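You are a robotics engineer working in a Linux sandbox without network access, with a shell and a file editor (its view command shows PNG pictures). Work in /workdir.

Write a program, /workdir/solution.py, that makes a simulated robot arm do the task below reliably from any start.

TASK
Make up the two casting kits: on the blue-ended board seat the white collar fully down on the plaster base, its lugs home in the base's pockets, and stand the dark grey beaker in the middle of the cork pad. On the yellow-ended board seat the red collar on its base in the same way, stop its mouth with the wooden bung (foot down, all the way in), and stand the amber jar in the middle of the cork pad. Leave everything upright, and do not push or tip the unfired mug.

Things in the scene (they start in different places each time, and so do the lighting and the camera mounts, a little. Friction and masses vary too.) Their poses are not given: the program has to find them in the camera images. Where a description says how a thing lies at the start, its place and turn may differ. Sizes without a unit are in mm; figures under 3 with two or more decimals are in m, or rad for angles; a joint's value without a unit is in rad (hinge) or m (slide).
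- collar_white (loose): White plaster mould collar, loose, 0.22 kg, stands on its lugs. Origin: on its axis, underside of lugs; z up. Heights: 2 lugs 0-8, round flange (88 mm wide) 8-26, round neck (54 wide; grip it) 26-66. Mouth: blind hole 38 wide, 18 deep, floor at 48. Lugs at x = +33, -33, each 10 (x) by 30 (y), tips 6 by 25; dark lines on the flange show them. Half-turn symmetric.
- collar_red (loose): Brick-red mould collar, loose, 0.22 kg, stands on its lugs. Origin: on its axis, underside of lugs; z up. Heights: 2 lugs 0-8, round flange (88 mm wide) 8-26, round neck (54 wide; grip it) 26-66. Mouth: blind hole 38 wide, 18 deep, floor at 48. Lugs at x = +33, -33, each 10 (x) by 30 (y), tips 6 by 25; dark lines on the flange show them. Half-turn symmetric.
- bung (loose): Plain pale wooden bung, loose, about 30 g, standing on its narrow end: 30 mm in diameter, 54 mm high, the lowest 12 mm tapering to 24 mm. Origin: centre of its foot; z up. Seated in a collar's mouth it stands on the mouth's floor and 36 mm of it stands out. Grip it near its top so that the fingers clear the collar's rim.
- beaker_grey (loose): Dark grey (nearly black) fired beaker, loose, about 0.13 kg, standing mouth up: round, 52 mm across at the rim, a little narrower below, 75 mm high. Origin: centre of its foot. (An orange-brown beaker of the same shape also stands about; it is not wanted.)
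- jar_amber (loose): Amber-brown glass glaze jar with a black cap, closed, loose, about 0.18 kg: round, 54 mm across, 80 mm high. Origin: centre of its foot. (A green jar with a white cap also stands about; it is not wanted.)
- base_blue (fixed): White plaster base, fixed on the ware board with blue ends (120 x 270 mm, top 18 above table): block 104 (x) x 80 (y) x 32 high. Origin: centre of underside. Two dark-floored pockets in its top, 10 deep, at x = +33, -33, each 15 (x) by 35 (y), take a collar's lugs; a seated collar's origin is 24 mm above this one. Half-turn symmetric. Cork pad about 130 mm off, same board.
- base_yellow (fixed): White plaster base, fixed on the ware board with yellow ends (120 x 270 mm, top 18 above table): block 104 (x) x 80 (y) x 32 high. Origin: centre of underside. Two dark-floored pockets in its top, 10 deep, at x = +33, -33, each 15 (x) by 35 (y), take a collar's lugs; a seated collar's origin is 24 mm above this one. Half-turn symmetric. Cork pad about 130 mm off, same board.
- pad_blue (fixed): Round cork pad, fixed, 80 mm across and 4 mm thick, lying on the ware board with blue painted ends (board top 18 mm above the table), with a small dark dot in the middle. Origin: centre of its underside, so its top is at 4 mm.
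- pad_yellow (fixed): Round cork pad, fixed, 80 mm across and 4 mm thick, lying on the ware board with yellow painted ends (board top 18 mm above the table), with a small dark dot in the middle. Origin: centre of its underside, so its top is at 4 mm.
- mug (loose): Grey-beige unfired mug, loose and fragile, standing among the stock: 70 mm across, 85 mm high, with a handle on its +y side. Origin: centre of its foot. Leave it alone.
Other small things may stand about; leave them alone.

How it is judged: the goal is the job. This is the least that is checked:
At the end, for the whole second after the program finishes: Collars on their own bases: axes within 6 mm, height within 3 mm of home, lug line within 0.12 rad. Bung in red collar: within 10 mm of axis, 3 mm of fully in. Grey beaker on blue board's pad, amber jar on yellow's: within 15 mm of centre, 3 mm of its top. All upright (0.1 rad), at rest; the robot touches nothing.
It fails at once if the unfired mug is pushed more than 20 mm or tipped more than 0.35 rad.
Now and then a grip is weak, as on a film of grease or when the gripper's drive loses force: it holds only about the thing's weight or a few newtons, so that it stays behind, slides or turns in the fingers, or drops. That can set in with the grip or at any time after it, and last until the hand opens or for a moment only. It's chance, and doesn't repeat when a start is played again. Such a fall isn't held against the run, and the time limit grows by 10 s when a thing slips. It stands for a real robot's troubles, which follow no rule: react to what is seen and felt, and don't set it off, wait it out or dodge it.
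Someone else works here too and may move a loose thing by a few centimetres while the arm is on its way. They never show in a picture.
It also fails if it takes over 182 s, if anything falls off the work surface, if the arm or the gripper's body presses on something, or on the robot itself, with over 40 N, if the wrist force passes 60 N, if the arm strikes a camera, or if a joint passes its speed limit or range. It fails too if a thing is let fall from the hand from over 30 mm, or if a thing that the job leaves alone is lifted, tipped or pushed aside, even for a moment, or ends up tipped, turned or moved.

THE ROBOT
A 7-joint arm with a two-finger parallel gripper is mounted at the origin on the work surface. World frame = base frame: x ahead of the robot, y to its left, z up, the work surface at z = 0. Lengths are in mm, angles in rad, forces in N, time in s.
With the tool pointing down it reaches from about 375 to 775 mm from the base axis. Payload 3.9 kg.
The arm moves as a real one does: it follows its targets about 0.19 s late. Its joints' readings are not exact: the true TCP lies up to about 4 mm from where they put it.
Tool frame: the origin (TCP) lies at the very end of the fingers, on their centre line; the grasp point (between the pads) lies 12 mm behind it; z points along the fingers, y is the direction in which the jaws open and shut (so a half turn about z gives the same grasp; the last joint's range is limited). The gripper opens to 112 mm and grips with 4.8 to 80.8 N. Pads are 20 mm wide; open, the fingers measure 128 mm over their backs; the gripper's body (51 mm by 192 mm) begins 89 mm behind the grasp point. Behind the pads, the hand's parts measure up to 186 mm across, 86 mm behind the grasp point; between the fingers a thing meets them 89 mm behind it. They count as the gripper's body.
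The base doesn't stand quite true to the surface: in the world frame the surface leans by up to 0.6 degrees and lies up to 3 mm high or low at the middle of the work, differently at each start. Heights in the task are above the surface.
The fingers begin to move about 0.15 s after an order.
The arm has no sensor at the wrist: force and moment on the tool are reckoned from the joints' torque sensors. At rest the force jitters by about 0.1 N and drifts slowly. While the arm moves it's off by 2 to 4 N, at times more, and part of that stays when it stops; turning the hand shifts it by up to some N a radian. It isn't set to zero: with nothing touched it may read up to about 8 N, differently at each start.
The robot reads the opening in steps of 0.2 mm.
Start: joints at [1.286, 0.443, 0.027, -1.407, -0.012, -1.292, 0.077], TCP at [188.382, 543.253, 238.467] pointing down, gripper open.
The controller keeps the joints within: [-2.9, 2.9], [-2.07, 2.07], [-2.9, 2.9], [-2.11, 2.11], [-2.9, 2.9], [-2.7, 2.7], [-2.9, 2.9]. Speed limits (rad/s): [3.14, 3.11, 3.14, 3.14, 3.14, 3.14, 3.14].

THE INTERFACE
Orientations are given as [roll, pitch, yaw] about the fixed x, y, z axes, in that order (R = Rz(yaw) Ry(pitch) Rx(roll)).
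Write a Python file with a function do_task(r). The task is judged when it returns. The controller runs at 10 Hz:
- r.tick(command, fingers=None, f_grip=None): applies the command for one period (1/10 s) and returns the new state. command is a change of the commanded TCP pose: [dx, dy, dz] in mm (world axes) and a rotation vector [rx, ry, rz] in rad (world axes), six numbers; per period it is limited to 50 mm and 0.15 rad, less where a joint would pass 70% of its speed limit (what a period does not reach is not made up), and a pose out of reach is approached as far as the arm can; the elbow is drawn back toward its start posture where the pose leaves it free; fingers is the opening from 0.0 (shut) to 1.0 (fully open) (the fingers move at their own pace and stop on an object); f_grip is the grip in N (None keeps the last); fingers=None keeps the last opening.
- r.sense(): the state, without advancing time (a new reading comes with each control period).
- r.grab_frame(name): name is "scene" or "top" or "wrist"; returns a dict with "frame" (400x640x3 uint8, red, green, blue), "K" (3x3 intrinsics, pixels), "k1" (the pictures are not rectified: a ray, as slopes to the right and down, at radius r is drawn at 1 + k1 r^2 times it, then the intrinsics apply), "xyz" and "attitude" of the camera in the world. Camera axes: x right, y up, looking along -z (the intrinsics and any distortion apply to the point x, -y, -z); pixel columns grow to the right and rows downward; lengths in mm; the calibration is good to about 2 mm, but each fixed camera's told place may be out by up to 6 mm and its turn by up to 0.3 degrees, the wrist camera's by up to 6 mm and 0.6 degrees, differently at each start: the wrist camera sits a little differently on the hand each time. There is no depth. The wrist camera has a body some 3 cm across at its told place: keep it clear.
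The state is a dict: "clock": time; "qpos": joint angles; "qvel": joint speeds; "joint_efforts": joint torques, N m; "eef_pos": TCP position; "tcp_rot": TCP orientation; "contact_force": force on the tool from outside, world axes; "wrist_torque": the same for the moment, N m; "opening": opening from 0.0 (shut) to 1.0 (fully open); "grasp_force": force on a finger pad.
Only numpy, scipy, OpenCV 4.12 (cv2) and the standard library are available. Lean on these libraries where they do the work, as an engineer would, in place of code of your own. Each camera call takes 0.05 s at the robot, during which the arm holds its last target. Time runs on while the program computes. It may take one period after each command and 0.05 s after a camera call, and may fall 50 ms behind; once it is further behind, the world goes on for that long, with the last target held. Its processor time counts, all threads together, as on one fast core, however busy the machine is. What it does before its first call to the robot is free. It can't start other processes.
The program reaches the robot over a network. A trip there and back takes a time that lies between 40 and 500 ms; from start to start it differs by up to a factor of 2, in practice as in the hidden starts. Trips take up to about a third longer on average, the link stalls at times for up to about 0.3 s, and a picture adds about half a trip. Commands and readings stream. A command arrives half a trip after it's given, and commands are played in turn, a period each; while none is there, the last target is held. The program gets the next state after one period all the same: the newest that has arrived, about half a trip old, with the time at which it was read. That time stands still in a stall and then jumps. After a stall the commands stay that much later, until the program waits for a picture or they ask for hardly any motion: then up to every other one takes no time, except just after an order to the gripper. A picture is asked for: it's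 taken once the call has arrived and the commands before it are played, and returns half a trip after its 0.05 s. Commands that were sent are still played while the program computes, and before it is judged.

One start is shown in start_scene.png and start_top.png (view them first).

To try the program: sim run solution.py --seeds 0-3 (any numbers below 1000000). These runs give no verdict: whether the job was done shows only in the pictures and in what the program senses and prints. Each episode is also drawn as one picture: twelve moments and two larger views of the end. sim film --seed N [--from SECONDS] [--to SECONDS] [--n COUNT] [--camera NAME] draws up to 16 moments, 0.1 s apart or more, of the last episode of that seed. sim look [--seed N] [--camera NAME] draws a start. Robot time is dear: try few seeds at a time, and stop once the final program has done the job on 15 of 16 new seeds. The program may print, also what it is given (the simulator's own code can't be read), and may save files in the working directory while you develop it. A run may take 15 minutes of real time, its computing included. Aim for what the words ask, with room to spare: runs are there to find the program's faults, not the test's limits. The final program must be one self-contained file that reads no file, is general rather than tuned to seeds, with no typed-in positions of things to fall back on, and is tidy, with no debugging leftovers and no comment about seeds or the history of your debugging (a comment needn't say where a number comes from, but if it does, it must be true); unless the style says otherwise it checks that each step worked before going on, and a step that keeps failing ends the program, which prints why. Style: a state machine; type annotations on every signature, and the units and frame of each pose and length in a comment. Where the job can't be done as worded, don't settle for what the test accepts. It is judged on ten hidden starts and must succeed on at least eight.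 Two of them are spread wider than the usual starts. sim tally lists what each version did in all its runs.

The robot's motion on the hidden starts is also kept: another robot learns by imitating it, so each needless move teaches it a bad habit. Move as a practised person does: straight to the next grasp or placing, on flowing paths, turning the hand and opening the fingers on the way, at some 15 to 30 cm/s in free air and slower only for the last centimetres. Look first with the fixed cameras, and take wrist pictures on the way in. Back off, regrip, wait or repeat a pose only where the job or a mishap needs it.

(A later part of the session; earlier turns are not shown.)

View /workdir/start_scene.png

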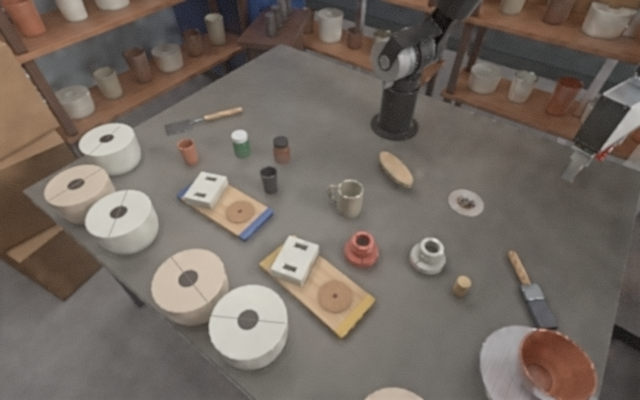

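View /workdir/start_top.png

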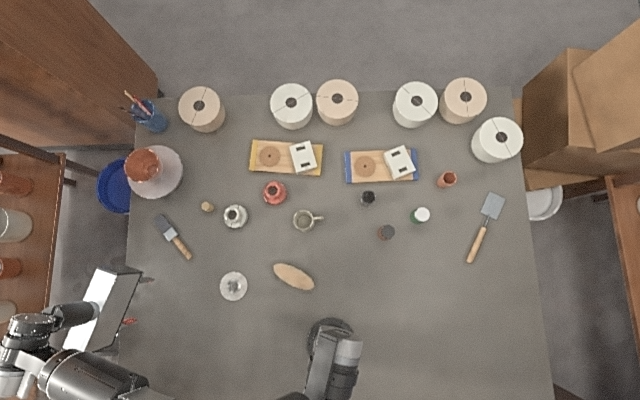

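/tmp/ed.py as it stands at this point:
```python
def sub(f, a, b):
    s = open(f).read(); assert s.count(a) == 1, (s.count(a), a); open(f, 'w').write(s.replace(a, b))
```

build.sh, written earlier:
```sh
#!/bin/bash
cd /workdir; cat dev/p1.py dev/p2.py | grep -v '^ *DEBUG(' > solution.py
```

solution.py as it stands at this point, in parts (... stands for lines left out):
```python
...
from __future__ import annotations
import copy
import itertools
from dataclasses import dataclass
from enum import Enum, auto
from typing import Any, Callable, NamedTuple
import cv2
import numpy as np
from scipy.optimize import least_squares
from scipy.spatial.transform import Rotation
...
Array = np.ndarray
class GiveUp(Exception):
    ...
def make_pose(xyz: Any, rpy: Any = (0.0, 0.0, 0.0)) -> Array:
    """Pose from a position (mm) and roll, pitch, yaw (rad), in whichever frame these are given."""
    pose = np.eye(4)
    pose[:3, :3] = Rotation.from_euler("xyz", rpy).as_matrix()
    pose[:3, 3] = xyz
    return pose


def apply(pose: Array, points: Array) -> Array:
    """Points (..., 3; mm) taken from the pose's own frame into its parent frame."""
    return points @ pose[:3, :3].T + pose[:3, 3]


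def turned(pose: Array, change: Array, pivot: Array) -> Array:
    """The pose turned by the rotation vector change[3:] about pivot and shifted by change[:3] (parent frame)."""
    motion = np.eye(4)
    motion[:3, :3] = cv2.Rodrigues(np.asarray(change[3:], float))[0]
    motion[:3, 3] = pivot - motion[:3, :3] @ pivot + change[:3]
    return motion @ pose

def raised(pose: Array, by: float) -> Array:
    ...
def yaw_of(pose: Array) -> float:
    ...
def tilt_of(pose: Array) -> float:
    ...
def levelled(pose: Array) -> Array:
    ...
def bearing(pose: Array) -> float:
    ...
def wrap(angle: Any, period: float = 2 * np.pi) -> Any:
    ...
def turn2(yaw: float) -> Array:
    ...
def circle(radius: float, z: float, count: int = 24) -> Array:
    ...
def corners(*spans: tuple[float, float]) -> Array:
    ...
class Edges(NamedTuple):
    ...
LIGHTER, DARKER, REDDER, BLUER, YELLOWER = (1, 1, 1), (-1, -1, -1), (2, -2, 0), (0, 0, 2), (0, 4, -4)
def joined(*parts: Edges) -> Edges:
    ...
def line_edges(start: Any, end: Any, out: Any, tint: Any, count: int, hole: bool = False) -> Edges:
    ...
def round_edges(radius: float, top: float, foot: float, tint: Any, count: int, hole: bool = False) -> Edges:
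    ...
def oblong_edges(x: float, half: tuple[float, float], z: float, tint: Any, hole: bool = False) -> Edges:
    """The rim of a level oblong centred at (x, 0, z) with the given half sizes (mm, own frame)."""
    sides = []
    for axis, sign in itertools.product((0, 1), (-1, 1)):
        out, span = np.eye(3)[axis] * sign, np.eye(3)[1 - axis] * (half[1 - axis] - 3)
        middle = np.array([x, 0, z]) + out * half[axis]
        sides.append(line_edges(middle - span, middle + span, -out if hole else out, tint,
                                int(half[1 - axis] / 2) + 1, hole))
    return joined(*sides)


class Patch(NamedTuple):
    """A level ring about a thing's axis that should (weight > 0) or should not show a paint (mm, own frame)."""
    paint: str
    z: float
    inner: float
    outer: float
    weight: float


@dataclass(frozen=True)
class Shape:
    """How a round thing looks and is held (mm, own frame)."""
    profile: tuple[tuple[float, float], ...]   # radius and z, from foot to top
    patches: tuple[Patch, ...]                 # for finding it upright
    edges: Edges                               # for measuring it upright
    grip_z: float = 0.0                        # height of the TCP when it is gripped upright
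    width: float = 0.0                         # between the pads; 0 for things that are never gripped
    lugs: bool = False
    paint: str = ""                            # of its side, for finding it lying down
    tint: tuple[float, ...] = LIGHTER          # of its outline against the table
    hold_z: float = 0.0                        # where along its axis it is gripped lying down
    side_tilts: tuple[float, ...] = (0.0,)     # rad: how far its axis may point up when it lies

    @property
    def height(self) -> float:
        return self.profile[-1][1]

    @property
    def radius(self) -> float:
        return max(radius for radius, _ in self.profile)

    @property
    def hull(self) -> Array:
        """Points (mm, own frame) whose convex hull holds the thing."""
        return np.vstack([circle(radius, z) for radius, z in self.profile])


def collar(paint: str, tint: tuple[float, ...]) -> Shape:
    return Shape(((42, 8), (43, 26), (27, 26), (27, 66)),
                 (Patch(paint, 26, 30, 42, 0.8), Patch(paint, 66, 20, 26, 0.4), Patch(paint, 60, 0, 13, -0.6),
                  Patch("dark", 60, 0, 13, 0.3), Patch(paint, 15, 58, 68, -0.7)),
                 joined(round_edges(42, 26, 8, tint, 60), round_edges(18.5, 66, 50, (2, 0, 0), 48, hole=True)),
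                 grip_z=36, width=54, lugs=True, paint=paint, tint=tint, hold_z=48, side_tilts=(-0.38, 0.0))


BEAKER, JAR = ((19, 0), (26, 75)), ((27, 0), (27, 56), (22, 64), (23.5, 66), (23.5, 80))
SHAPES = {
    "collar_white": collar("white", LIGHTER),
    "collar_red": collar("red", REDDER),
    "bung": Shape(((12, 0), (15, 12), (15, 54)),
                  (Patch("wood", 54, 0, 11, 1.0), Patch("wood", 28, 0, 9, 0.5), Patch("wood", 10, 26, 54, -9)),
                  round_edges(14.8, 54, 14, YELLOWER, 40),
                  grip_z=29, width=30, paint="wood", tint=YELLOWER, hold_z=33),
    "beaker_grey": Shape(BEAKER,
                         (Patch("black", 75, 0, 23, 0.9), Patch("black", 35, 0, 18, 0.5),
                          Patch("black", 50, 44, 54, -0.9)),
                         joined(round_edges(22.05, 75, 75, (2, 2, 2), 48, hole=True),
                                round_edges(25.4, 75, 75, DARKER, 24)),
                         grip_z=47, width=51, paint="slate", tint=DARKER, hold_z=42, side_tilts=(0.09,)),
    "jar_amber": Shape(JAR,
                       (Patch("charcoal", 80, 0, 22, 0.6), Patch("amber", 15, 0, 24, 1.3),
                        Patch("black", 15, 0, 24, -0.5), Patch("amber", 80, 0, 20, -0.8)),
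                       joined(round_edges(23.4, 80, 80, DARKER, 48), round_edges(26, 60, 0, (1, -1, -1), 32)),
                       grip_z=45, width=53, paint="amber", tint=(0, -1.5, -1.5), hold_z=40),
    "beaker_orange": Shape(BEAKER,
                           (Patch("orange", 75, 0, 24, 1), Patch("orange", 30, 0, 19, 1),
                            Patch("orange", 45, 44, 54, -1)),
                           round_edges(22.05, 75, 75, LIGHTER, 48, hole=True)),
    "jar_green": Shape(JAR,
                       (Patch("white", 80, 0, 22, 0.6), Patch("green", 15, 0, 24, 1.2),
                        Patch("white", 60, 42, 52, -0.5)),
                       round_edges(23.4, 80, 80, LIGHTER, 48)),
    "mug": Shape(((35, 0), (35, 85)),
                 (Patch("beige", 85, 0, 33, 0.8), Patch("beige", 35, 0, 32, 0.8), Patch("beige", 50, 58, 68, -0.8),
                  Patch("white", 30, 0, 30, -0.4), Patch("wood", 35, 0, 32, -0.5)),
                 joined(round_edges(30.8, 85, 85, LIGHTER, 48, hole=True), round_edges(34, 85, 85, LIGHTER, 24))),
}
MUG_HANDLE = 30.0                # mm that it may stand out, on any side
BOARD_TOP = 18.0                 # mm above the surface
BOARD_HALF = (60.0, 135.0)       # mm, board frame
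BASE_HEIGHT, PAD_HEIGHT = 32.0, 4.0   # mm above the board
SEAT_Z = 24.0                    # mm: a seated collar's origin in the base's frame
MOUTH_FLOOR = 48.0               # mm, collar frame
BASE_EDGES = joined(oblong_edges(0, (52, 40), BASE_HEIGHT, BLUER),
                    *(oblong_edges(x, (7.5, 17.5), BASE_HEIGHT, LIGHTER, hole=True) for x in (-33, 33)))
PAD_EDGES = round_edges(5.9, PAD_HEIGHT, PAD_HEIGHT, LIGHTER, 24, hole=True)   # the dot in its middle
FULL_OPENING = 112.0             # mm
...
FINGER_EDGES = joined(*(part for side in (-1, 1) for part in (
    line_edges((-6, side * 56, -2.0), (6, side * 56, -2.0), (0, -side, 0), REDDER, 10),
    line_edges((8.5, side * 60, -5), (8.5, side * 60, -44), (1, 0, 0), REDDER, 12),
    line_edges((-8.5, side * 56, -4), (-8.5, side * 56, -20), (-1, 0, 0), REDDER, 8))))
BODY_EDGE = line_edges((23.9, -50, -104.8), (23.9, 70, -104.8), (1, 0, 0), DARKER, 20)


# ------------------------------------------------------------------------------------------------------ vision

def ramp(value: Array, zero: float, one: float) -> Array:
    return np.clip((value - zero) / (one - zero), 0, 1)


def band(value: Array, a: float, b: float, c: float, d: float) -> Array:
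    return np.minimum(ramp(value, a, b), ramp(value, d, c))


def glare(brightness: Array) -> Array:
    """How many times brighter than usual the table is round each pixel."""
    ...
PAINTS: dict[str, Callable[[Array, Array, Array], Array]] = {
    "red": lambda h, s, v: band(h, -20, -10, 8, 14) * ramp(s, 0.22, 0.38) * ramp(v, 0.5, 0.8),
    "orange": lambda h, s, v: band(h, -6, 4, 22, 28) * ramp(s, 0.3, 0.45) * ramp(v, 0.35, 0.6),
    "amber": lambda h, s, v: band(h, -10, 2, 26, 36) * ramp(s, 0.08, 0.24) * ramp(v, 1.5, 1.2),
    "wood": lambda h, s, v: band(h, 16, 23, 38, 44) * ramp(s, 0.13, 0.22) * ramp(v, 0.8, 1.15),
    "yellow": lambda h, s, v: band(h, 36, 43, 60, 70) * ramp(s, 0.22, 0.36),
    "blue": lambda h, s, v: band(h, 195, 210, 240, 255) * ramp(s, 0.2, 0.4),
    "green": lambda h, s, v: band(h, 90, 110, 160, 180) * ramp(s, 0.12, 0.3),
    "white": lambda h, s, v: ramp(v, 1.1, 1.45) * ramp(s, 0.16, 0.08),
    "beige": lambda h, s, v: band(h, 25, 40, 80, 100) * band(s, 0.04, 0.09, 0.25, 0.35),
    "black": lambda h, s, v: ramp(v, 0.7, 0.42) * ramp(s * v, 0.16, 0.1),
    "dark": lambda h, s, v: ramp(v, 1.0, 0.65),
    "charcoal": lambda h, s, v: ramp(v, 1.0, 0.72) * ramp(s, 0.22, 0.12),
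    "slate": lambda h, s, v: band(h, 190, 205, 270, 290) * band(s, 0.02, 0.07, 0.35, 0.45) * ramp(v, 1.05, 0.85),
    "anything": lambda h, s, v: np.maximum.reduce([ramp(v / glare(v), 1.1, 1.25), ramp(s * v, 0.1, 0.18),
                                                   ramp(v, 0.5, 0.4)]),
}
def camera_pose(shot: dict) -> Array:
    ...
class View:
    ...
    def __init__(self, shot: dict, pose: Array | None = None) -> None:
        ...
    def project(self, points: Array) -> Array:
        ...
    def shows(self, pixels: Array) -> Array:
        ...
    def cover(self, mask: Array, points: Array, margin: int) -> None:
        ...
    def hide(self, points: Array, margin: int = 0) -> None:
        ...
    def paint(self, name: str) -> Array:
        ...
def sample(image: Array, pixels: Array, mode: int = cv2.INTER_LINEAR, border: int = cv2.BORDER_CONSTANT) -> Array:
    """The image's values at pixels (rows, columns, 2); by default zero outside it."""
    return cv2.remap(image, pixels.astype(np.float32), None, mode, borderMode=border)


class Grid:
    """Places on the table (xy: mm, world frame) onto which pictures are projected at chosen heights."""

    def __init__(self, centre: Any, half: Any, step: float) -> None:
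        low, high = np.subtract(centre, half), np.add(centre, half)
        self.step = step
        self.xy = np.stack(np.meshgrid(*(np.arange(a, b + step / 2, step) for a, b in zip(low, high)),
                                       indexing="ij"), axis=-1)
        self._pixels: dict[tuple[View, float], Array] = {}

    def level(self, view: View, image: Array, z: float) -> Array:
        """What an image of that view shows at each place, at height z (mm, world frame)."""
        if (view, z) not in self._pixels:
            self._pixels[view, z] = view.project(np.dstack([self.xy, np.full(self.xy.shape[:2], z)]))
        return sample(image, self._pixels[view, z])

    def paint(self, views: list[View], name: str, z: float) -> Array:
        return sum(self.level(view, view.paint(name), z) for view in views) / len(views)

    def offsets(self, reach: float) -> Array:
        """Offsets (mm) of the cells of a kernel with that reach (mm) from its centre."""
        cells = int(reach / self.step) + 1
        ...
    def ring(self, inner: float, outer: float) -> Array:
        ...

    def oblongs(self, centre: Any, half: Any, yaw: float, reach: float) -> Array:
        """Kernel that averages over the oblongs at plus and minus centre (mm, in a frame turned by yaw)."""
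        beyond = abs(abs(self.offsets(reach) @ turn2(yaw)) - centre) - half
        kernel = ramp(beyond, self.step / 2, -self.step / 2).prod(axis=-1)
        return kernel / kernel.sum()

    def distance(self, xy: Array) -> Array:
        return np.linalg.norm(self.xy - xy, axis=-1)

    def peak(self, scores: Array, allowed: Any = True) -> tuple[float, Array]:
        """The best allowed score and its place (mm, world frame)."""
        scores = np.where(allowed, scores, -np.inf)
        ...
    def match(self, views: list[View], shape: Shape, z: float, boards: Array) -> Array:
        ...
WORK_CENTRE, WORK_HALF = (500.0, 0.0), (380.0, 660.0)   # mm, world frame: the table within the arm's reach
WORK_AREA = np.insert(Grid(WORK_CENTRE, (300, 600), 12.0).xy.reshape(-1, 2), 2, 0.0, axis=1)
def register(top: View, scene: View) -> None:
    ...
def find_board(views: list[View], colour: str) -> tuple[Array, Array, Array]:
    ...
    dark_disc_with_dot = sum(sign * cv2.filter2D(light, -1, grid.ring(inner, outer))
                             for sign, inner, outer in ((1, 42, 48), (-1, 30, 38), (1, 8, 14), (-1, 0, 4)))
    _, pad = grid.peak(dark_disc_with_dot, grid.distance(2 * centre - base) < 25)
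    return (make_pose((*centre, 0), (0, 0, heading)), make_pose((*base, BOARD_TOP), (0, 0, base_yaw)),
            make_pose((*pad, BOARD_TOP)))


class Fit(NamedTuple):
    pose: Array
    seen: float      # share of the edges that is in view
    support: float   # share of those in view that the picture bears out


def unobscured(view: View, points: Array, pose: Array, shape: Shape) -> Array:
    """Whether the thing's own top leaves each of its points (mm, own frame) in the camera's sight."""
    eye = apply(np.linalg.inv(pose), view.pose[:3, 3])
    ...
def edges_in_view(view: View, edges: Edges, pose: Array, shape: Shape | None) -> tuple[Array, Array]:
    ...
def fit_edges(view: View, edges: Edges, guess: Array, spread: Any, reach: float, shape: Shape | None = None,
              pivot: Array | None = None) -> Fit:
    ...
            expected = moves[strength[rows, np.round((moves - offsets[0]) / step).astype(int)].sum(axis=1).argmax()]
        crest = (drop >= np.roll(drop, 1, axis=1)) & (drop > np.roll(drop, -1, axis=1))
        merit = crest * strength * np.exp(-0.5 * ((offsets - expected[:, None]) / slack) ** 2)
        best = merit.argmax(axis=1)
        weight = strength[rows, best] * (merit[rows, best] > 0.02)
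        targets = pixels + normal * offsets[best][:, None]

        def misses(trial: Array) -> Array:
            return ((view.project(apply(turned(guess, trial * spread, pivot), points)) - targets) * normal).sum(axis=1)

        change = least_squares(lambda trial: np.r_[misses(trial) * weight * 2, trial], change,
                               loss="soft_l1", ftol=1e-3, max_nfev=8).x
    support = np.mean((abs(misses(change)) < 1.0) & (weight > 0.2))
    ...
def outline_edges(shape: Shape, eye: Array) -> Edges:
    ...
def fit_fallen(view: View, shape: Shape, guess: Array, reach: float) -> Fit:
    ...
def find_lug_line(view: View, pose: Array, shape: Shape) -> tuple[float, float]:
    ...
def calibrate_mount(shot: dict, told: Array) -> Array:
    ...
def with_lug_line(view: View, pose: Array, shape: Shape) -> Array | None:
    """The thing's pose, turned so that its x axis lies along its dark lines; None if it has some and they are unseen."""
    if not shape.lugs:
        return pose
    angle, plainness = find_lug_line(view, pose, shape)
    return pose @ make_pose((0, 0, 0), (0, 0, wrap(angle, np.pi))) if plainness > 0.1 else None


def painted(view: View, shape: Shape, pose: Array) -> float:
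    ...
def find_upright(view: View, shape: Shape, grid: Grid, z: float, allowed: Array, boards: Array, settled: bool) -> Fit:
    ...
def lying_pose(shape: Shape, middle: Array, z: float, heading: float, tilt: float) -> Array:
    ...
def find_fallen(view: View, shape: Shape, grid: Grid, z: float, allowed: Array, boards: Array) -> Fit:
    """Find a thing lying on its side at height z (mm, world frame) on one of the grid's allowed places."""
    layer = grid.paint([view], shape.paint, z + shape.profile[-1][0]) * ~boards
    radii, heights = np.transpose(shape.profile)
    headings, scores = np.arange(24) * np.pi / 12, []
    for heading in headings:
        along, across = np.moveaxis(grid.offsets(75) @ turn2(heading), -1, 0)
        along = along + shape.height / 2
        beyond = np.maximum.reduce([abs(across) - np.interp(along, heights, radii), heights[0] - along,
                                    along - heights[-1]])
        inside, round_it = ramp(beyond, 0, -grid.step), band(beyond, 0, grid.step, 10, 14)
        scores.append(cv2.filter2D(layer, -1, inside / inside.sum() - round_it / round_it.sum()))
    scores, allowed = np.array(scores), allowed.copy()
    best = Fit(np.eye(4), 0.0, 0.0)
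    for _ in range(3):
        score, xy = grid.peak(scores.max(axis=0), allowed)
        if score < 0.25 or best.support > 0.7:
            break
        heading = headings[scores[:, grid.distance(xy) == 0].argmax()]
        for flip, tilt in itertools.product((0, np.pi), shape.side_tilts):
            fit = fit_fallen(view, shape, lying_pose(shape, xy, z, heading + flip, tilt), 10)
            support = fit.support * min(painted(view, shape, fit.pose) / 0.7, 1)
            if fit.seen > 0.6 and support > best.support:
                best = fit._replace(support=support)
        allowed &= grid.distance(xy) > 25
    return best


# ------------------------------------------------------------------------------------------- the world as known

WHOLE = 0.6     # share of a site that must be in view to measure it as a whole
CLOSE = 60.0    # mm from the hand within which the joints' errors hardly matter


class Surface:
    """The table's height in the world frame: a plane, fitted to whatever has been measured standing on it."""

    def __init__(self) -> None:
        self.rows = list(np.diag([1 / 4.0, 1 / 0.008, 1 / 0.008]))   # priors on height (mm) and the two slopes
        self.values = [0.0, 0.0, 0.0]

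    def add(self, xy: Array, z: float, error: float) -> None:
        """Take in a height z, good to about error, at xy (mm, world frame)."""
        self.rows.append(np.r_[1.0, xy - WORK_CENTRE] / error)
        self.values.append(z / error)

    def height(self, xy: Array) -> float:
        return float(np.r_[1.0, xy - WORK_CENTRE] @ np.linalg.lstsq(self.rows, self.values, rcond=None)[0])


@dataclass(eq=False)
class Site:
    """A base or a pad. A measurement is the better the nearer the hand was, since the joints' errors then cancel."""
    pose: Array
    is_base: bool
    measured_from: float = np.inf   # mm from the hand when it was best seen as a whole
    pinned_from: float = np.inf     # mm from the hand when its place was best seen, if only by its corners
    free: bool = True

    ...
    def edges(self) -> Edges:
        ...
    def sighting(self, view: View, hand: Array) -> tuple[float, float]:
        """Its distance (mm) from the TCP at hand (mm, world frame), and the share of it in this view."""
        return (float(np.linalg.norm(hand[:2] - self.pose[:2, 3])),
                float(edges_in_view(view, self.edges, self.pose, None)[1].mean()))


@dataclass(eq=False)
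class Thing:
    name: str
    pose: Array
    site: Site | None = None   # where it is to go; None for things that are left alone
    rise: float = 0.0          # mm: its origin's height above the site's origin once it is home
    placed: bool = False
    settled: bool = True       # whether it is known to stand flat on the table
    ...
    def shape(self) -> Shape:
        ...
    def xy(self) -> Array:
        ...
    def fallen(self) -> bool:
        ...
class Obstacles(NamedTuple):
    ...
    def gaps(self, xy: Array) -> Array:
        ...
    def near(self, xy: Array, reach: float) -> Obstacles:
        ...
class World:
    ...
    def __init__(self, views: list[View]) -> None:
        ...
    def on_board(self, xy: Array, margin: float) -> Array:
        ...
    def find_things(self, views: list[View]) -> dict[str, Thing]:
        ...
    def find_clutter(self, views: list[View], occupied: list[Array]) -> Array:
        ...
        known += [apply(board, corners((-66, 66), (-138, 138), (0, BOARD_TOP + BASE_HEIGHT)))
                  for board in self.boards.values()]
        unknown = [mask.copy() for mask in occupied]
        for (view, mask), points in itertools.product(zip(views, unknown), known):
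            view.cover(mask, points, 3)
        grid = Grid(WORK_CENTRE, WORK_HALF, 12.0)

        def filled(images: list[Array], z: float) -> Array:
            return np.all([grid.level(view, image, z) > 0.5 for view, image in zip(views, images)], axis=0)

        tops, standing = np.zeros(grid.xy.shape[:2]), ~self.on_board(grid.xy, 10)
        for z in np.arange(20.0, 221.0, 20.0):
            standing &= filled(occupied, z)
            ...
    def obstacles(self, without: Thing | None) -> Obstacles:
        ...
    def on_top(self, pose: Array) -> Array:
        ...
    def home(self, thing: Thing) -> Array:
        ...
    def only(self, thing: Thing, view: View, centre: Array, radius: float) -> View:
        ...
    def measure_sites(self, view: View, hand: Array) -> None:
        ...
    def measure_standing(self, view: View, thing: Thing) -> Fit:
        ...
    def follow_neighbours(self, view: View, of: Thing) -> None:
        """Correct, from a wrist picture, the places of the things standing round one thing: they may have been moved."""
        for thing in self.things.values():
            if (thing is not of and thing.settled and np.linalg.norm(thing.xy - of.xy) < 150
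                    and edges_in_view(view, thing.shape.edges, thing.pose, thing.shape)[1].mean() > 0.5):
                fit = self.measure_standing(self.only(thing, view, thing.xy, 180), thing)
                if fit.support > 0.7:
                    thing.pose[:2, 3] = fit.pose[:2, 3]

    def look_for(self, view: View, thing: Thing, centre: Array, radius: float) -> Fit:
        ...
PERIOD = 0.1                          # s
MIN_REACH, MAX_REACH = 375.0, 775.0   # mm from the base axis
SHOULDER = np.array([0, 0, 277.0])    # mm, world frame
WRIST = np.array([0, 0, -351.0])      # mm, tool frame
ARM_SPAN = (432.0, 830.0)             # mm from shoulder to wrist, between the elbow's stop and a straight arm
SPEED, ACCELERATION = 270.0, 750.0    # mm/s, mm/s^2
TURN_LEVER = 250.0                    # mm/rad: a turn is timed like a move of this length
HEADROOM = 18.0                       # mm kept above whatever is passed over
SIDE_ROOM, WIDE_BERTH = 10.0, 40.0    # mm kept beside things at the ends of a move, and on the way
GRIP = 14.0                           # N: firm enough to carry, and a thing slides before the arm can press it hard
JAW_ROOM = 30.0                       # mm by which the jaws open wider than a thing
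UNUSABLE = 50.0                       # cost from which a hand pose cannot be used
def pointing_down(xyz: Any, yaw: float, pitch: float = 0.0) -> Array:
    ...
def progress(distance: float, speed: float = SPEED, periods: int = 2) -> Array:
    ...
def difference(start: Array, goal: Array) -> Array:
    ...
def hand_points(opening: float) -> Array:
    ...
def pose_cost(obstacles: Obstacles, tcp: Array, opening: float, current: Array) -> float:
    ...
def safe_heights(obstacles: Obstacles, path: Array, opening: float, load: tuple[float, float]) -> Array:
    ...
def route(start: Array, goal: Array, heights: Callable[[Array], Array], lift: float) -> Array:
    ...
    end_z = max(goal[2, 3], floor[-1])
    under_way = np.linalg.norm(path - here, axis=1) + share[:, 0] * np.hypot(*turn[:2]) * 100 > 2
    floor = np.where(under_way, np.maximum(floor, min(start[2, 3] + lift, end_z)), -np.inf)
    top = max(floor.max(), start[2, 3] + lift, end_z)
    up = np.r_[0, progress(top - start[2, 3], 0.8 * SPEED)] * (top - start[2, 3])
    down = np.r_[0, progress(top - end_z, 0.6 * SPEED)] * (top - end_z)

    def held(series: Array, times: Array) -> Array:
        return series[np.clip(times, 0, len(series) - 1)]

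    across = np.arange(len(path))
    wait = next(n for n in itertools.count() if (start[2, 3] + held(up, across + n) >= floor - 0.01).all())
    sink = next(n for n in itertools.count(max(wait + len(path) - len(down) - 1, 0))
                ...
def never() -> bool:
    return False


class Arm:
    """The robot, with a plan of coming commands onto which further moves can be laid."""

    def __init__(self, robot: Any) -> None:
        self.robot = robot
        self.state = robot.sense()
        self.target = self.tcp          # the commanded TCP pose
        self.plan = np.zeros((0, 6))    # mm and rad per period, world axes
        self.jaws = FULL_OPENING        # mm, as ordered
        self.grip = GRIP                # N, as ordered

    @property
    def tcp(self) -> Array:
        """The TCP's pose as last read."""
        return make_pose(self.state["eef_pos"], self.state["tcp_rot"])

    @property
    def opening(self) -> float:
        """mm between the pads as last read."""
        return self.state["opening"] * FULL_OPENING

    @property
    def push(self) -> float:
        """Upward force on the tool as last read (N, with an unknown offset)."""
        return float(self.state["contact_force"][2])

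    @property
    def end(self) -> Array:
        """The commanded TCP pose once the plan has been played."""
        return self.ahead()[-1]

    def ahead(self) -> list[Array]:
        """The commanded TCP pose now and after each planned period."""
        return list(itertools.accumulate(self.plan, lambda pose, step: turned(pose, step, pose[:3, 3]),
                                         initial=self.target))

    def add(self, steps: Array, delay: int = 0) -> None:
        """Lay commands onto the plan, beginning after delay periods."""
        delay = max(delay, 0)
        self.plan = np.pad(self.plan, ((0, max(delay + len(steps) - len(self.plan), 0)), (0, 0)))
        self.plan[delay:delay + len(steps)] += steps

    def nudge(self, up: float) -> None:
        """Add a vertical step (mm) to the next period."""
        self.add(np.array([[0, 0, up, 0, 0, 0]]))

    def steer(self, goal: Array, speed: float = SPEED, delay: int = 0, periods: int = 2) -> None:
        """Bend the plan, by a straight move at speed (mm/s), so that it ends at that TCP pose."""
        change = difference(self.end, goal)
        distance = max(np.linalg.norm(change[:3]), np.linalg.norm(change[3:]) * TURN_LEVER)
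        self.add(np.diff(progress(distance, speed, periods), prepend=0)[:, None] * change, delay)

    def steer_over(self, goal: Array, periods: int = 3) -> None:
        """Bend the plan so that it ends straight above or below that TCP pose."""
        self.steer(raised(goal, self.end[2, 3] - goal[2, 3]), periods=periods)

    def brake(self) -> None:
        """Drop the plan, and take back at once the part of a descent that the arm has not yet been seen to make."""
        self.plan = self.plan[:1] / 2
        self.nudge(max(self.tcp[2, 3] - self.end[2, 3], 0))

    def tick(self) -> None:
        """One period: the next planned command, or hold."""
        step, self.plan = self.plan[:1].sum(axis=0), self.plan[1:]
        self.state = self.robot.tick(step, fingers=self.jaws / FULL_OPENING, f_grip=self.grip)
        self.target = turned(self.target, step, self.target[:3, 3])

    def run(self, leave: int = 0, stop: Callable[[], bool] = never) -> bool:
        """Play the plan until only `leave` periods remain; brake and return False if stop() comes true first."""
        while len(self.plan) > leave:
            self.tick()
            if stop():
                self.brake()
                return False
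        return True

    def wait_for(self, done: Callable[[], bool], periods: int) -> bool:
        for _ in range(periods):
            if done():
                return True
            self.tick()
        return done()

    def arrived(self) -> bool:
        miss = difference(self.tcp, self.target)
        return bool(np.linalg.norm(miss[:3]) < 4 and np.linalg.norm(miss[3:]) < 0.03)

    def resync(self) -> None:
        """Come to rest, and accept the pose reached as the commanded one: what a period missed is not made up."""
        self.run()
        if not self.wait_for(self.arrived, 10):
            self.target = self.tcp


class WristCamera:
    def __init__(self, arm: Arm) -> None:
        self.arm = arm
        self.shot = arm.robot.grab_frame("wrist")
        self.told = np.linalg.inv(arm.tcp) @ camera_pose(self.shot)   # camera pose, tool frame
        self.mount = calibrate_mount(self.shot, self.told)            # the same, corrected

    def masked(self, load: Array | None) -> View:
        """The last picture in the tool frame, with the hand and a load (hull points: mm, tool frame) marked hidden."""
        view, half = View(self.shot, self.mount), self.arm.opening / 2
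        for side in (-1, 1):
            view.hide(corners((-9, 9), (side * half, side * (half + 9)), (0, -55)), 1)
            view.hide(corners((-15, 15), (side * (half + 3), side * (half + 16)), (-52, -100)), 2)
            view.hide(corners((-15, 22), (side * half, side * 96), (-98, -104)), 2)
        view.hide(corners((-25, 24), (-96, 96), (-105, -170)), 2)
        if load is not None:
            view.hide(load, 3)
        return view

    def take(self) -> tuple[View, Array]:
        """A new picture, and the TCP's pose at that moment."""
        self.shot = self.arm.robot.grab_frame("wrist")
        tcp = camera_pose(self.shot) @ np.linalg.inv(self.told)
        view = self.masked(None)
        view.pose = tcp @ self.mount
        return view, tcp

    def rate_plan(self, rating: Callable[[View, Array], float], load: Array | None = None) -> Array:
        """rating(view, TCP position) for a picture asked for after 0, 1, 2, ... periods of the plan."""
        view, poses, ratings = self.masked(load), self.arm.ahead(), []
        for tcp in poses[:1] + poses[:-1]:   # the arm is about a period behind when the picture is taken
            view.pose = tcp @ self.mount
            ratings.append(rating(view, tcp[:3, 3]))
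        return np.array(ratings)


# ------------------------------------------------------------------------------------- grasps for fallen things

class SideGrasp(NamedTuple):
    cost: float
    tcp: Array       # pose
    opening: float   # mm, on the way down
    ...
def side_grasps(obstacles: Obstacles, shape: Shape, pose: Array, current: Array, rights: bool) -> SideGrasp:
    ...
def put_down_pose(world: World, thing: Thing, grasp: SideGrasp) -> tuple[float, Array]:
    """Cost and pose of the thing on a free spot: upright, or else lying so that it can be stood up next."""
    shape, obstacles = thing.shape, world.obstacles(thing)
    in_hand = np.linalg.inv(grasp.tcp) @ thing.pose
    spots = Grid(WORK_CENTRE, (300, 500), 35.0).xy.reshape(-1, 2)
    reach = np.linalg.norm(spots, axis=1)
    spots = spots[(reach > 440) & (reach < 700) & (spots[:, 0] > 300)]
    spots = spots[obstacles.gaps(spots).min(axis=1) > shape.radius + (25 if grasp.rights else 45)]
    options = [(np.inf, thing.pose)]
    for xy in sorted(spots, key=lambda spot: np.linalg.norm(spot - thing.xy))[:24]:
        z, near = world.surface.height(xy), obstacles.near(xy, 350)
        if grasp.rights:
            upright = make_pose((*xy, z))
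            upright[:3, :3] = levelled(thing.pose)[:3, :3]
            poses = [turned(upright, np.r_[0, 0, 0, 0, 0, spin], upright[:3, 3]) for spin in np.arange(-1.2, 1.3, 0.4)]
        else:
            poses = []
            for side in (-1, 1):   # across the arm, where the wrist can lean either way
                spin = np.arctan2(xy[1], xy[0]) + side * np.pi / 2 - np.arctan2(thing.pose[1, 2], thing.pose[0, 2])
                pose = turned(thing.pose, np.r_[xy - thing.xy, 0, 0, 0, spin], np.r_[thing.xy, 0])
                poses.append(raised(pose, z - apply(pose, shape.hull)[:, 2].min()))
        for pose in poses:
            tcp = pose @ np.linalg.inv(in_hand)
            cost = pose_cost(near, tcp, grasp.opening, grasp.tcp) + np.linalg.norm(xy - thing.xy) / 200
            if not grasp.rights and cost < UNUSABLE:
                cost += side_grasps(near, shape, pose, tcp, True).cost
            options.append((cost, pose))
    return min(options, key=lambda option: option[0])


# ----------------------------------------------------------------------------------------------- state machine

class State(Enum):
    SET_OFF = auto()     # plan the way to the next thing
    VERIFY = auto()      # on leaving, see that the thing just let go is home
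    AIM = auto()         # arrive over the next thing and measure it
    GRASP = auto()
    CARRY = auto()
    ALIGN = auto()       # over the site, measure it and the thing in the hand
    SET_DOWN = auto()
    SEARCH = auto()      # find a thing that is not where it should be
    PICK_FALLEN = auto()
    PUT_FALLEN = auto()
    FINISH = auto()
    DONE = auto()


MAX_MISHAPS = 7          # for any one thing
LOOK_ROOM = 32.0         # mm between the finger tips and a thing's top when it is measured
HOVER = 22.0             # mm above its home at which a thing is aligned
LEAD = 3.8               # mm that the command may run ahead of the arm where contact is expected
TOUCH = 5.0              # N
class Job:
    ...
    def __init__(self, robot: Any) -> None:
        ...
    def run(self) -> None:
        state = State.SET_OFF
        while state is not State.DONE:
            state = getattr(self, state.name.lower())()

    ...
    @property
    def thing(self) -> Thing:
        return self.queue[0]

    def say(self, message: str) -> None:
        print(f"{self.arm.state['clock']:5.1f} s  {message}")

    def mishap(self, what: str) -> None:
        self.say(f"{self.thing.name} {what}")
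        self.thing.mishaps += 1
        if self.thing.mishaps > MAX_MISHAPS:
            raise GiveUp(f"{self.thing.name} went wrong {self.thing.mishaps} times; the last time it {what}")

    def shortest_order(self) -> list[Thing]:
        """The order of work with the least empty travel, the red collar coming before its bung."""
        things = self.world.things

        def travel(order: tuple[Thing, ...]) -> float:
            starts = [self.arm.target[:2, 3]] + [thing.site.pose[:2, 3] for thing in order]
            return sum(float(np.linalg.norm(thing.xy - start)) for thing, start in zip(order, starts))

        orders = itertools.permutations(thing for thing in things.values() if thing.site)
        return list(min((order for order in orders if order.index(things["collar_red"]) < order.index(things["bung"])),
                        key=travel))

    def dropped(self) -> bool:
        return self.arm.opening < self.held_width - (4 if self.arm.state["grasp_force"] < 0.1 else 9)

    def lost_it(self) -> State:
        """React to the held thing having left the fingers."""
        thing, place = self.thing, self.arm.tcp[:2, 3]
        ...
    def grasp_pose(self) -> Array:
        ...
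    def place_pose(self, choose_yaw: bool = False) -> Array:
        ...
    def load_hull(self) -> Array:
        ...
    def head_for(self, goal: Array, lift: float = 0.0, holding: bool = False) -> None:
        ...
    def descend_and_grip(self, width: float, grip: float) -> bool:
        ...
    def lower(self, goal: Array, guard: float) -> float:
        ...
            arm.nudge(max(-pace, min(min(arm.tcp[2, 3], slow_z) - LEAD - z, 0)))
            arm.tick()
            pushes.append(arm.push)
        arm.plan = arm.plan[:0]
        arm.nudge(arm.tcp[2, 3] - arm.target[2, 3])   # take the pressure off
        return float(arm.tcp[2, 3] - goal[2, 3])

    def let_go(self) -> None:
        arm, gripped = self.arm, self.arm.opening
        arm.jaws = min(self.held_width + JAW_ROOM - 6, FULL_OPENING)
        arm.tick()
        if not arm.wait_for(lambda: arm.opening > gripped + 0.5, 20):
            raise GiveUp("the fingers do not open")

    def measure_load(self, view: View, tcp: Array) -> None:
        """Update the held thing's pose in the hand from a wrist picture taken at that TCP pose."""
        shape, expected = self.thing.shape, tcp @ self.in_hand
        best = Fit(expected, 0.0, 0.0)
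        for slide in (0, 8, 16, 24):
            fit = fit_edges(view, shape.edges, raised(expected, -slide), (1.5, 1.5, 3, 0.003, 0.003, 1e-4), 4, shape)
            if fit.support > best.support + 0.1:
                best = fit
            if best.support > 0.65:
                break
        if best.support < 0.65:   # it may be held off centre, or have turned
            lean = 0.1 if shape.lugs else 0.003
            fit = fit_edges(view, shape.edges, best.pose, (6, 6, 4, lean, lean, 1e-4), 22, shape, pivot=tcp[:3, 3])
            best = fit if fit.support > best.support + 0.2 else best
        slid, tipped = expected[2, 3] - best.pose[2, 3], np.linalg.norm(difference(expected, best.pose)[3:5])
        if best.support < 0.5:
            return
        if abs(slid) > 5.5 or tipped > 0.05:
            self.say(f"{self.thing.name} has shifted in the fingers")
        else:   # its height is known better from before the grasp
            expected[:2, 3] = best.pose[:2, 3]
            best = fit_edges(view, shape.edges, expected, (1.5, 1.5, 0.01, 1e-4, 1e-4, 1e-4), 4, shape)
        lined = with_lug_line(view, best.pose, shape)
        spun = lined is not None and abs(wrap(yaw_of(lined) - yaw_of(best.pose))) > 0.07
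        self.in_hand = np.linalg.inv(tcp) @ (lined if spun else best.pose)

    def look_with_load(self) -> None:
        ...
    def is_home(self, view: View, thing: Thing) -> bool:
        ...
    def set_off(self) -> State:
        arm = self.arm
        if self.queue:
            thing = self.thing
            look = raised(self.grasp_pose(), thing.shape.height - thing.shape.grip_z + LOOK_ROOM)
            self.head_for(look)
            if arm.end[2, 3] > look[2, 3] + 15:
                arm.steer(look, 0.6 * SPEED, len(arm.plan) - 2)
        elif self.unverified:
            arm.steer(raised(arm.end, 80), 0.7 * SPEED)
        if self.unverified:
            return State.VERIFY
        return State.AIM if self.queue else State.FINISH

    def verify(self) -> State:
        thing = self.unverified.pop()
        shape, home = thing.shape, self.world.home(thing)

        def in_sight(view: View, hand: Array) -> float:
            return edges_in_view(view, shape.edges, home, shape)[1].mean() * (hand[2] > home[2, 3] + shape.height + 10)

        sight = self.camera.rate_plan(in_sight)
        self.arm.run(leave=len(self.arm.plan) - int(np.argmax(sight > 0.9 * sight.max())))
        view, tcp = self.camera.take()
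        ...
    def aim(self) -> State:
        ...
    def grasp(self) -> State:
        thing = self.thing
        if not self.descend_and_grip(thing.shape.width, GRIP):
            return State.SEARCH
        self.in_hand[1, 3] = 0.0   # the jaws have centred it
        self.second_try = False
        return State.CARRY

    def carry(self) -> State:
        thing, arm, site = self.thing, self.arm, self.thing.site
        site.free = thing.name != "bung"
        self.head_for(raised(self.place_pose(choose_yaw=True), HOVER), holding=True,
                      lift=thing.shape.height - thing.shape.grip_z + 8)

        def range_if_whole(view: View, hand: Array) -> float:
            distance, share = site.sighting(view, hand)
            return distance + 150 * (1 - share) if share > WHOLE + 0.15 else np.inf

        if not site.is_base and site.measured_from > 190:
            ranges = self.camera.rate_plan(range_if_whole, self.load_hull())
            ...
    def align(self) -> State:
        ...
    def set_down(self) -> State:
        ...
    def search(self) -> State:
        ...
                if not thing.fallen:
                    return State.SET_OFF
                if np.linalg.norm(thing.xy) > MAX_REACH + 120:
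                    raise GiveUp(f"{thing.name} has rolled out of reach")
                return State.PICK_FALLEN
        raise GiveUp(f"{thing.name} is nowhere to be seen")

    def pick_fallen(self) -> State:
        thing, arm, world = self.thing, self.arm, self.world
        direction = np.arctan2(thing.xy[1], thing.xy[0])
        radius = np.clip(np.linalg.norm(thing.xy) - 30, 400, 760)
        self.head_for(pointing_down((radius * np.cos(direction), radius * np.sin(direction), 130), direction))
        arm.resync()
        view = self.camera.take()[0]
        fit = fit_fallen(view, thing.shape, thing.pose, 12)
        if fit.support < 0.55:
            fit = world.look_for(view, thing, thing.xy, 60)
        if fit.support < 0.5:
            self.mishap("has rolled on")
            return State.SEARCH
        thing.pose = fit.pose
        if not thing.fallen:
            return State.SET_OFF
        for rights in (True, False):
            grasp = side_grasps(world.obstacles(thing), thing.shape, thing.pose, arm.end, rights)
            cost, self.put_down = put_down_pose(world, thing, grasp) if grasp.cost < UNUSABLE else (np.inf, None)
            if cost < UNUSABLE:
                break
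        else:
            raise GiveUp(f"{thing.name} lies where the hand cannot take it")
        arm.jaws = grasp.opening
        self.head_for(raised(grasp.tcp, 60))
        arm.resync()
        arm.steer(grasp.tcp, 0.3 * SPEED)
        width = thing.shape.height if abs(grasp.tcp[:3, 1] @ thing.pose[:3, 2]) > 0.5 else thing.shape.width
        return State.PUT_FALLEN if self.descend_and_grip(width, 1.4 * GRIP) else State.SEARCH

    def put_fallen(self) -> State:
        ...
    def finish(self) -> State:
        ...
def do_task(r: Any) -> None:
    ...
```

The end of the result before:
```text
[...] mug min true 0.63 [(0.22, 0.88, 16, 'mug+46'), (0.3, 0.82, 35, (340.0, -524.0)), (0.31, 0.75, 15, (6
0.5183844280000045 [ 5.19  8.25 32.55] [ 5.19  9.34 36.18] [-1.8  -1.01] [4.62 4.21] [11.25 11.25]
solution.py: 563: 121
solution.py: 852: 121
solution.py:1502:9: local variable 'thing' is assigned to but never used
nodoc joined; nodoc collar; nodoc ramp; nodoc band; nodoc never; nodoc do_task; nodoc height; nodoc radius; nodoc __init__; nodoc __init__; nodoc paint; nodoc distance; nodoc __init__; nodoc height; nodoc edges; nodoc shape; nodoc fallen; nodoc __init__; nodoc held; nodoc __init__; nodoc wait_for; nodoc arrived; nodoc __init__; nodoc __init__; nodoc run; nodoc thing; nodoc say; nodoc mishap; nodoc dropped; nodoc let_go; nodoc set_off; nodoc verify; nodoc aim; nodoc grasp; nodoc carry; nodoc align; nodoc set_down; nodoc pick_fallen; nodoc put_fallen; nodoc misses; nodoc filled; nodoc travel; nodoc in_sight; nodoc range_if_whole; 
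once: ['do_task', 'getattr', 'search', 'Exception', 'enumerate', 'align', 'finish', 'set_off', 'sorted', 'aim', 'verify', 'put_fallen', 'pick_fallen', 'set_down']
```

```bash
cd /workdir && cat > /tmp/e7.py <<'EOF'
import sys,re; sys.path.insert(0,'/tmp')
from ed import sub
p1,p2='dev/p1.py','dev/p2.py'
def doc(f,sig,text):
    s=open(f).read();assert s.count(sig+'\n')==1,(sig,s.count(sig+'\n'))
    ind=re.match(' *',[l for l in s.split('\n') if l.endswith(sig)][0]).group()+'    '
    open(f,'w').write(s.replace(sig+'\n',sig+'\n'+ind+'"""'+text+'"""\n'))
doc(p1,"def collar(paint: str, tint: tuple[float, ...]) -> Shape:","A mould collar of that colour (mm, own frame).")
doc(p1,"def ramp(value: Array, zero: float, one: float) -> Array:","Goes linearly from 0 to 1 as the value goes from zero to one, and stays there beyond them.")
doc(p1,"def band(value: Array, a: float, b: float, c: float, d: float) -> Array:","1 for values from b to c, falling to 0 at a and d.")
doc(p1,"def height(self) -> float:","mm from foot to top.")
doc(p1,"def radius(self) -> float:","mm from the axis at the widest.")
doc(p1,"def paint(self, views: list[View], name: str, z: float) -> Array:","The views' mean match with a paint at each place, at height z (mm, world frame).")
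doc(p1,"def distance(self, xy: Array) -> Array:","Distance (mm) of each place from xy (mm, world frame).")
doc(p1,"def __init__(self, centre: Any, half: Any, step: float) -> None:","Places every step mm, up to half (mm) either way from centre (mm, world frame).")
doc(p1,"def misses(trial: Array) -> Array:","Pixels from each edge point to its edge in the picture, for a pose change in units of spread.")
doc(p2,"def height(self, xy: Array) -> float:","The table's z at xy (mm, world frame).")
doc(p2,"def filled(images: list[Array], z: float) -> Array:","The places that all views show as covered at height z (mm, world frame).")
doc(p2,"def held(series: Array, times: Array) -> Array:","The series at those periods, held at its first and last values outside it.")
doc(p2,"def wait_for(self, done: Callable[[], bool], periods: int) -> bool:","Go on for at most so many periods until done() comes true.")
doc(p2,"def arrived(self) -> bool:","Whether the TCP is within 4 mm and 0.03 rad of the commanded pose.")
doc(p2,"def travel(order: tuple[Thing, ...]) -> float:","mm that the empty hand covers.")
doc(p2,"def mishap(self, what: str) -> None:","Report what went wrong with the current thing, and give up if it keeps going wrong.")
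doc(p2,"def dropped(self) -> bool:","Whether the jaws have closed some mm past the width of the held thing.")
doc(p2,"def let_go(self) -> None:","Open the jaws, and wait until they have left the thing.")
doc(p2,"def in_sight(view: View, hand: Array) -> float:","Share of the thing in view once the TCP at hand (mm, world frame) has risen clear of it.")
doc(p2,"def range_if_whole(view: View, hand: Array) -> float:","Distance (mm) of the pad from the TCP at hand (mm, world frame), the more the less of it is seen.")
doc(p2,"class WristCamera:","The camera on the hand, calibrated against the fingers.") 
sub(p2,'calibrated against the fingers."""\n','calibrated against the fingers."""\n\n')
doc(p2,"class Thing:","A loose thing.") 
sub(p2,"    name: str\n    pose: Array\n","    name: str\n    pose: Array                # world frame, as last known\n")
sub(p2,"    pose: Array\n    is_base: bool","    pose: Array                     # world frame\n    is_base: bool")
sub(p2,"    free: bool = True\n","    free: bool = True               # whether nothing stands on it\n")
sub(p1,"class Fit(NamedTuple):\n    pose: Array\n","class Fit(NamedTuple):\n    pose: Array      # in the frame of the view's camera pose\n")
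sub(p2,"    tcp: Array       # pose\n","    tcp: Array       # pose, world frame\n")
sub(p2,'''"""The thing's pose, turned so that its x axis lies along its dark lines; None if it has some and they are unseen."""''','''"""The thing's pose, turned so that its x axis lies along its dark lines, if it has any; None if they are unseen."""'''.replace("turned so that its x axis lies along","with its x axis turned along"))
sub(p2,"Correct, from a wrist picture, the places of the things standing round one thing: they may have been moved.","Correct, from a wrist picture, the places of the things within 150 mm of one: they may have been moved.")
sub(p2,'''        thing = self.thing
        if not self.descend_and_grip(thing.shape.width, GRIP):''','''        if not self.descend_and_grip(self.thing.shape.width, GRIP):''')
sub(p2,'''        state = State.SET_OFF
        while state is not State.DONE:
            state = getattr(self, state.name.lower())()
''','''        steps = {State.SET_OFF: self.set_off, State.VERIFY: self.verify, State.AIM: self.aim, State.GRASP: self.grasp,
                 State.CARRY: self.carry, State.ALIGN: self.align, State.SET_DOWN: self.set_down,
                 State.SEARCH: self.search, State.PICK_FALLEN: self.pick_fallen, State.PUT_FALLEN: self.put_fallen,
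                 State.FINISH: self.finish}
        state = State.SET_OFF
        while state is not State.DONE:
            state = steps[state]()
''')
s=open(p2).read();a=s.index("    SET_OFF = auto()");b=s.index("    DONE = auto()")
s=s[:a]+'''    SET_OFF = auto()       # plan the way to the next thing
    VERIFY = auto()        # on leaving, see that the thing just let go is home
    AIM = auto()           # arrive over the next thing and measure it
    GRASP = auto()         # go down and grip it
    CARRY = auto()         # lift it and take it to its site
    ALIGN = auto()         # over the site, measure it and the thing in the hand
    SET_DOWN = auto()      # lower the thing until it touches, and let go
    SEARCH = auto()        # find a thing that is not where it should be
    PICK_FALLEN = auto()   # grip a thing that lies on its side
    PUT_FALLEN = auto()    # stand it up, or lay it where it can be stood up
    FINISH = auto()
'''+s[b:]
open(p2,'w').write(s)
EOF
python3 /tmp/e7.py; dev/build.sh; grep -n "    def pick_fallen" -A 32 solution.py;  awk 'length>120{print FILENAME": "FNR": "length}' solution.py; python3 -m pyflakes solution.py; grep -n "def measure_load" -A 30 solution.py
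```

```text
1593:    def pick_fallen(self) -> State:
1594-        thing, arm, world = self.thing, self.arm, self.world
1595-        direction = np.arctan2(thing.xy[1], thing.xy[0])
1596-        radius = np.clip(np.linalg.norm(thing.xy) - 30, 400, 760)
1597-        self.head_for(pointing_down((radius * np.cos(direction), radius * np.sin(direction), 130), direction))
1598-        arm.resync()
1599-        view = self.camera.take()[0]
1600-        fit = fit_fallen(view, thing.shape, thing.pose, 12)
1601-        if fit.support < 0.55:
1602-            fit = world.look_for(view, thing, thing.xy, 60)
1603-        if fit.support < 0.5:
1604-            self.mishap("has rolled on")
1605-            return State.SEARCH
1606-        thing.pose = fit.pose
1607-        if not thing.fallen:
1608-            return State.SET_OFF
1609-        for rights in (True, False):
1610-            grasp = side_grasps(world.obstacles(thing), thing.shape, thing.pose, arm.end, rights)
1611-            cost, self.put_down = put_down_pose(world, thing, grasp) if grasp.cost < UNUSABLE else (np.inf, None)
1612-            if cost < UNUSABLE:
1613-                break
1614-        else:
1615-            raise GiveUp(f"{thing.name} lies where the hand cannot take it")
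1616-        arm.jaws = grasp.opening
1617-        self.head_for(raised(grasp.tcp, 60))
1618-        arm.resync()
1619-        arm.steer(grasp.tcp, 0.3 * SPEED)
1620-        width = thing.shape.height if abs(grasp.tcp[:3, 1] @ thing.pose[:3, 2]) > 0.5 else thing.shape.width
1621-        return State.PUT_FALLEN if self.descend_and_grip(width, 1.4 * GRIP) else State.SEARCH
1622-
1623-    def put_fallen(self) -> State:
1624-        thing, arm = self.thing, self.arm
1625-        goal = self.put_down @ np.linalg.inv(self.in_hand)
solution.py:1528:9: local variable 'thing' is assigned to but never used
1384:    def measure_load(self, view: View, tcp: Array) -> None:
1385-        """Update the held thing's pose in the hand from a wrist picture taken at that TCP pose."""
1386-        shape, expected = self.thing.shape, tcp @ self.in_hand
1387-        best = Fit(expected, 0.0, 0.0)
1388-        for slide in (0, 8, 16, 24):
1389-            fit = fit_edges(view, shape.edges, raised(expected, -slide), (1.5, 1.5, 3, 0.003, 0.003, 1e-4), 4, shape)
1390-            if fit.support > best.support + 0.1:
1391-                best = fit
1392-            if best.support > 0.65:
1393-                break
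1394-        if best.support < 0.65:   # it may be held off centre, or have turned
1395-            lean = 0.1 if shape.lugs else 0.003
1396-            fit = fit_edges(view, shape.edges, best.pose, (6, 6, 4, lean, lean, 1e-4), 22, shape, pivot=tcp[:3, 3])
1397-            best = fit if fit.support > best.support + 0.2 else best
1398-        slid, tipped = expected[2, 3] - best.pose[2, 3], np.linalg.norm(difference(expected, best.pose)[3:5])
1399-        if best.support < 0.5:
1400-            return
1401-        if abs(slid) > 5.5 or tipped > 0.05:
1402-            self.say(f"{self.thing.name} has shifted in the fingers")
1403-        else:   # its height is known better from before the grasp
1404-            expected[:2, 3] = best.pose[:2, 3]
1405-            best = fit_edges(view, shape.edges, expected, (1.5, 1.5, 0.01, 1e-4, 1e-4, 1e-4), 4, shape)
1406-        lined = with_lug_line(view, best.pose, shape)
1407-        spun = lined is not None and abs(wrap(yaw_of(lined) - yaw_of(best.pose))) > 0.07
1408-        self.in_hand = np.linalg.inv(tcp) @ (lined if spun else best.pose)
1409-
1410-    def look_with_load(self) -> None:
1411-        """Take a wrist picture, and measure the held thing and the sites in it."""
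1412-        view, tcp = self.camera.take()
1413-        self.measure_load(view, tcp)
1414-        view.hide(apply(tcp, self.load_hull()), 3)
```

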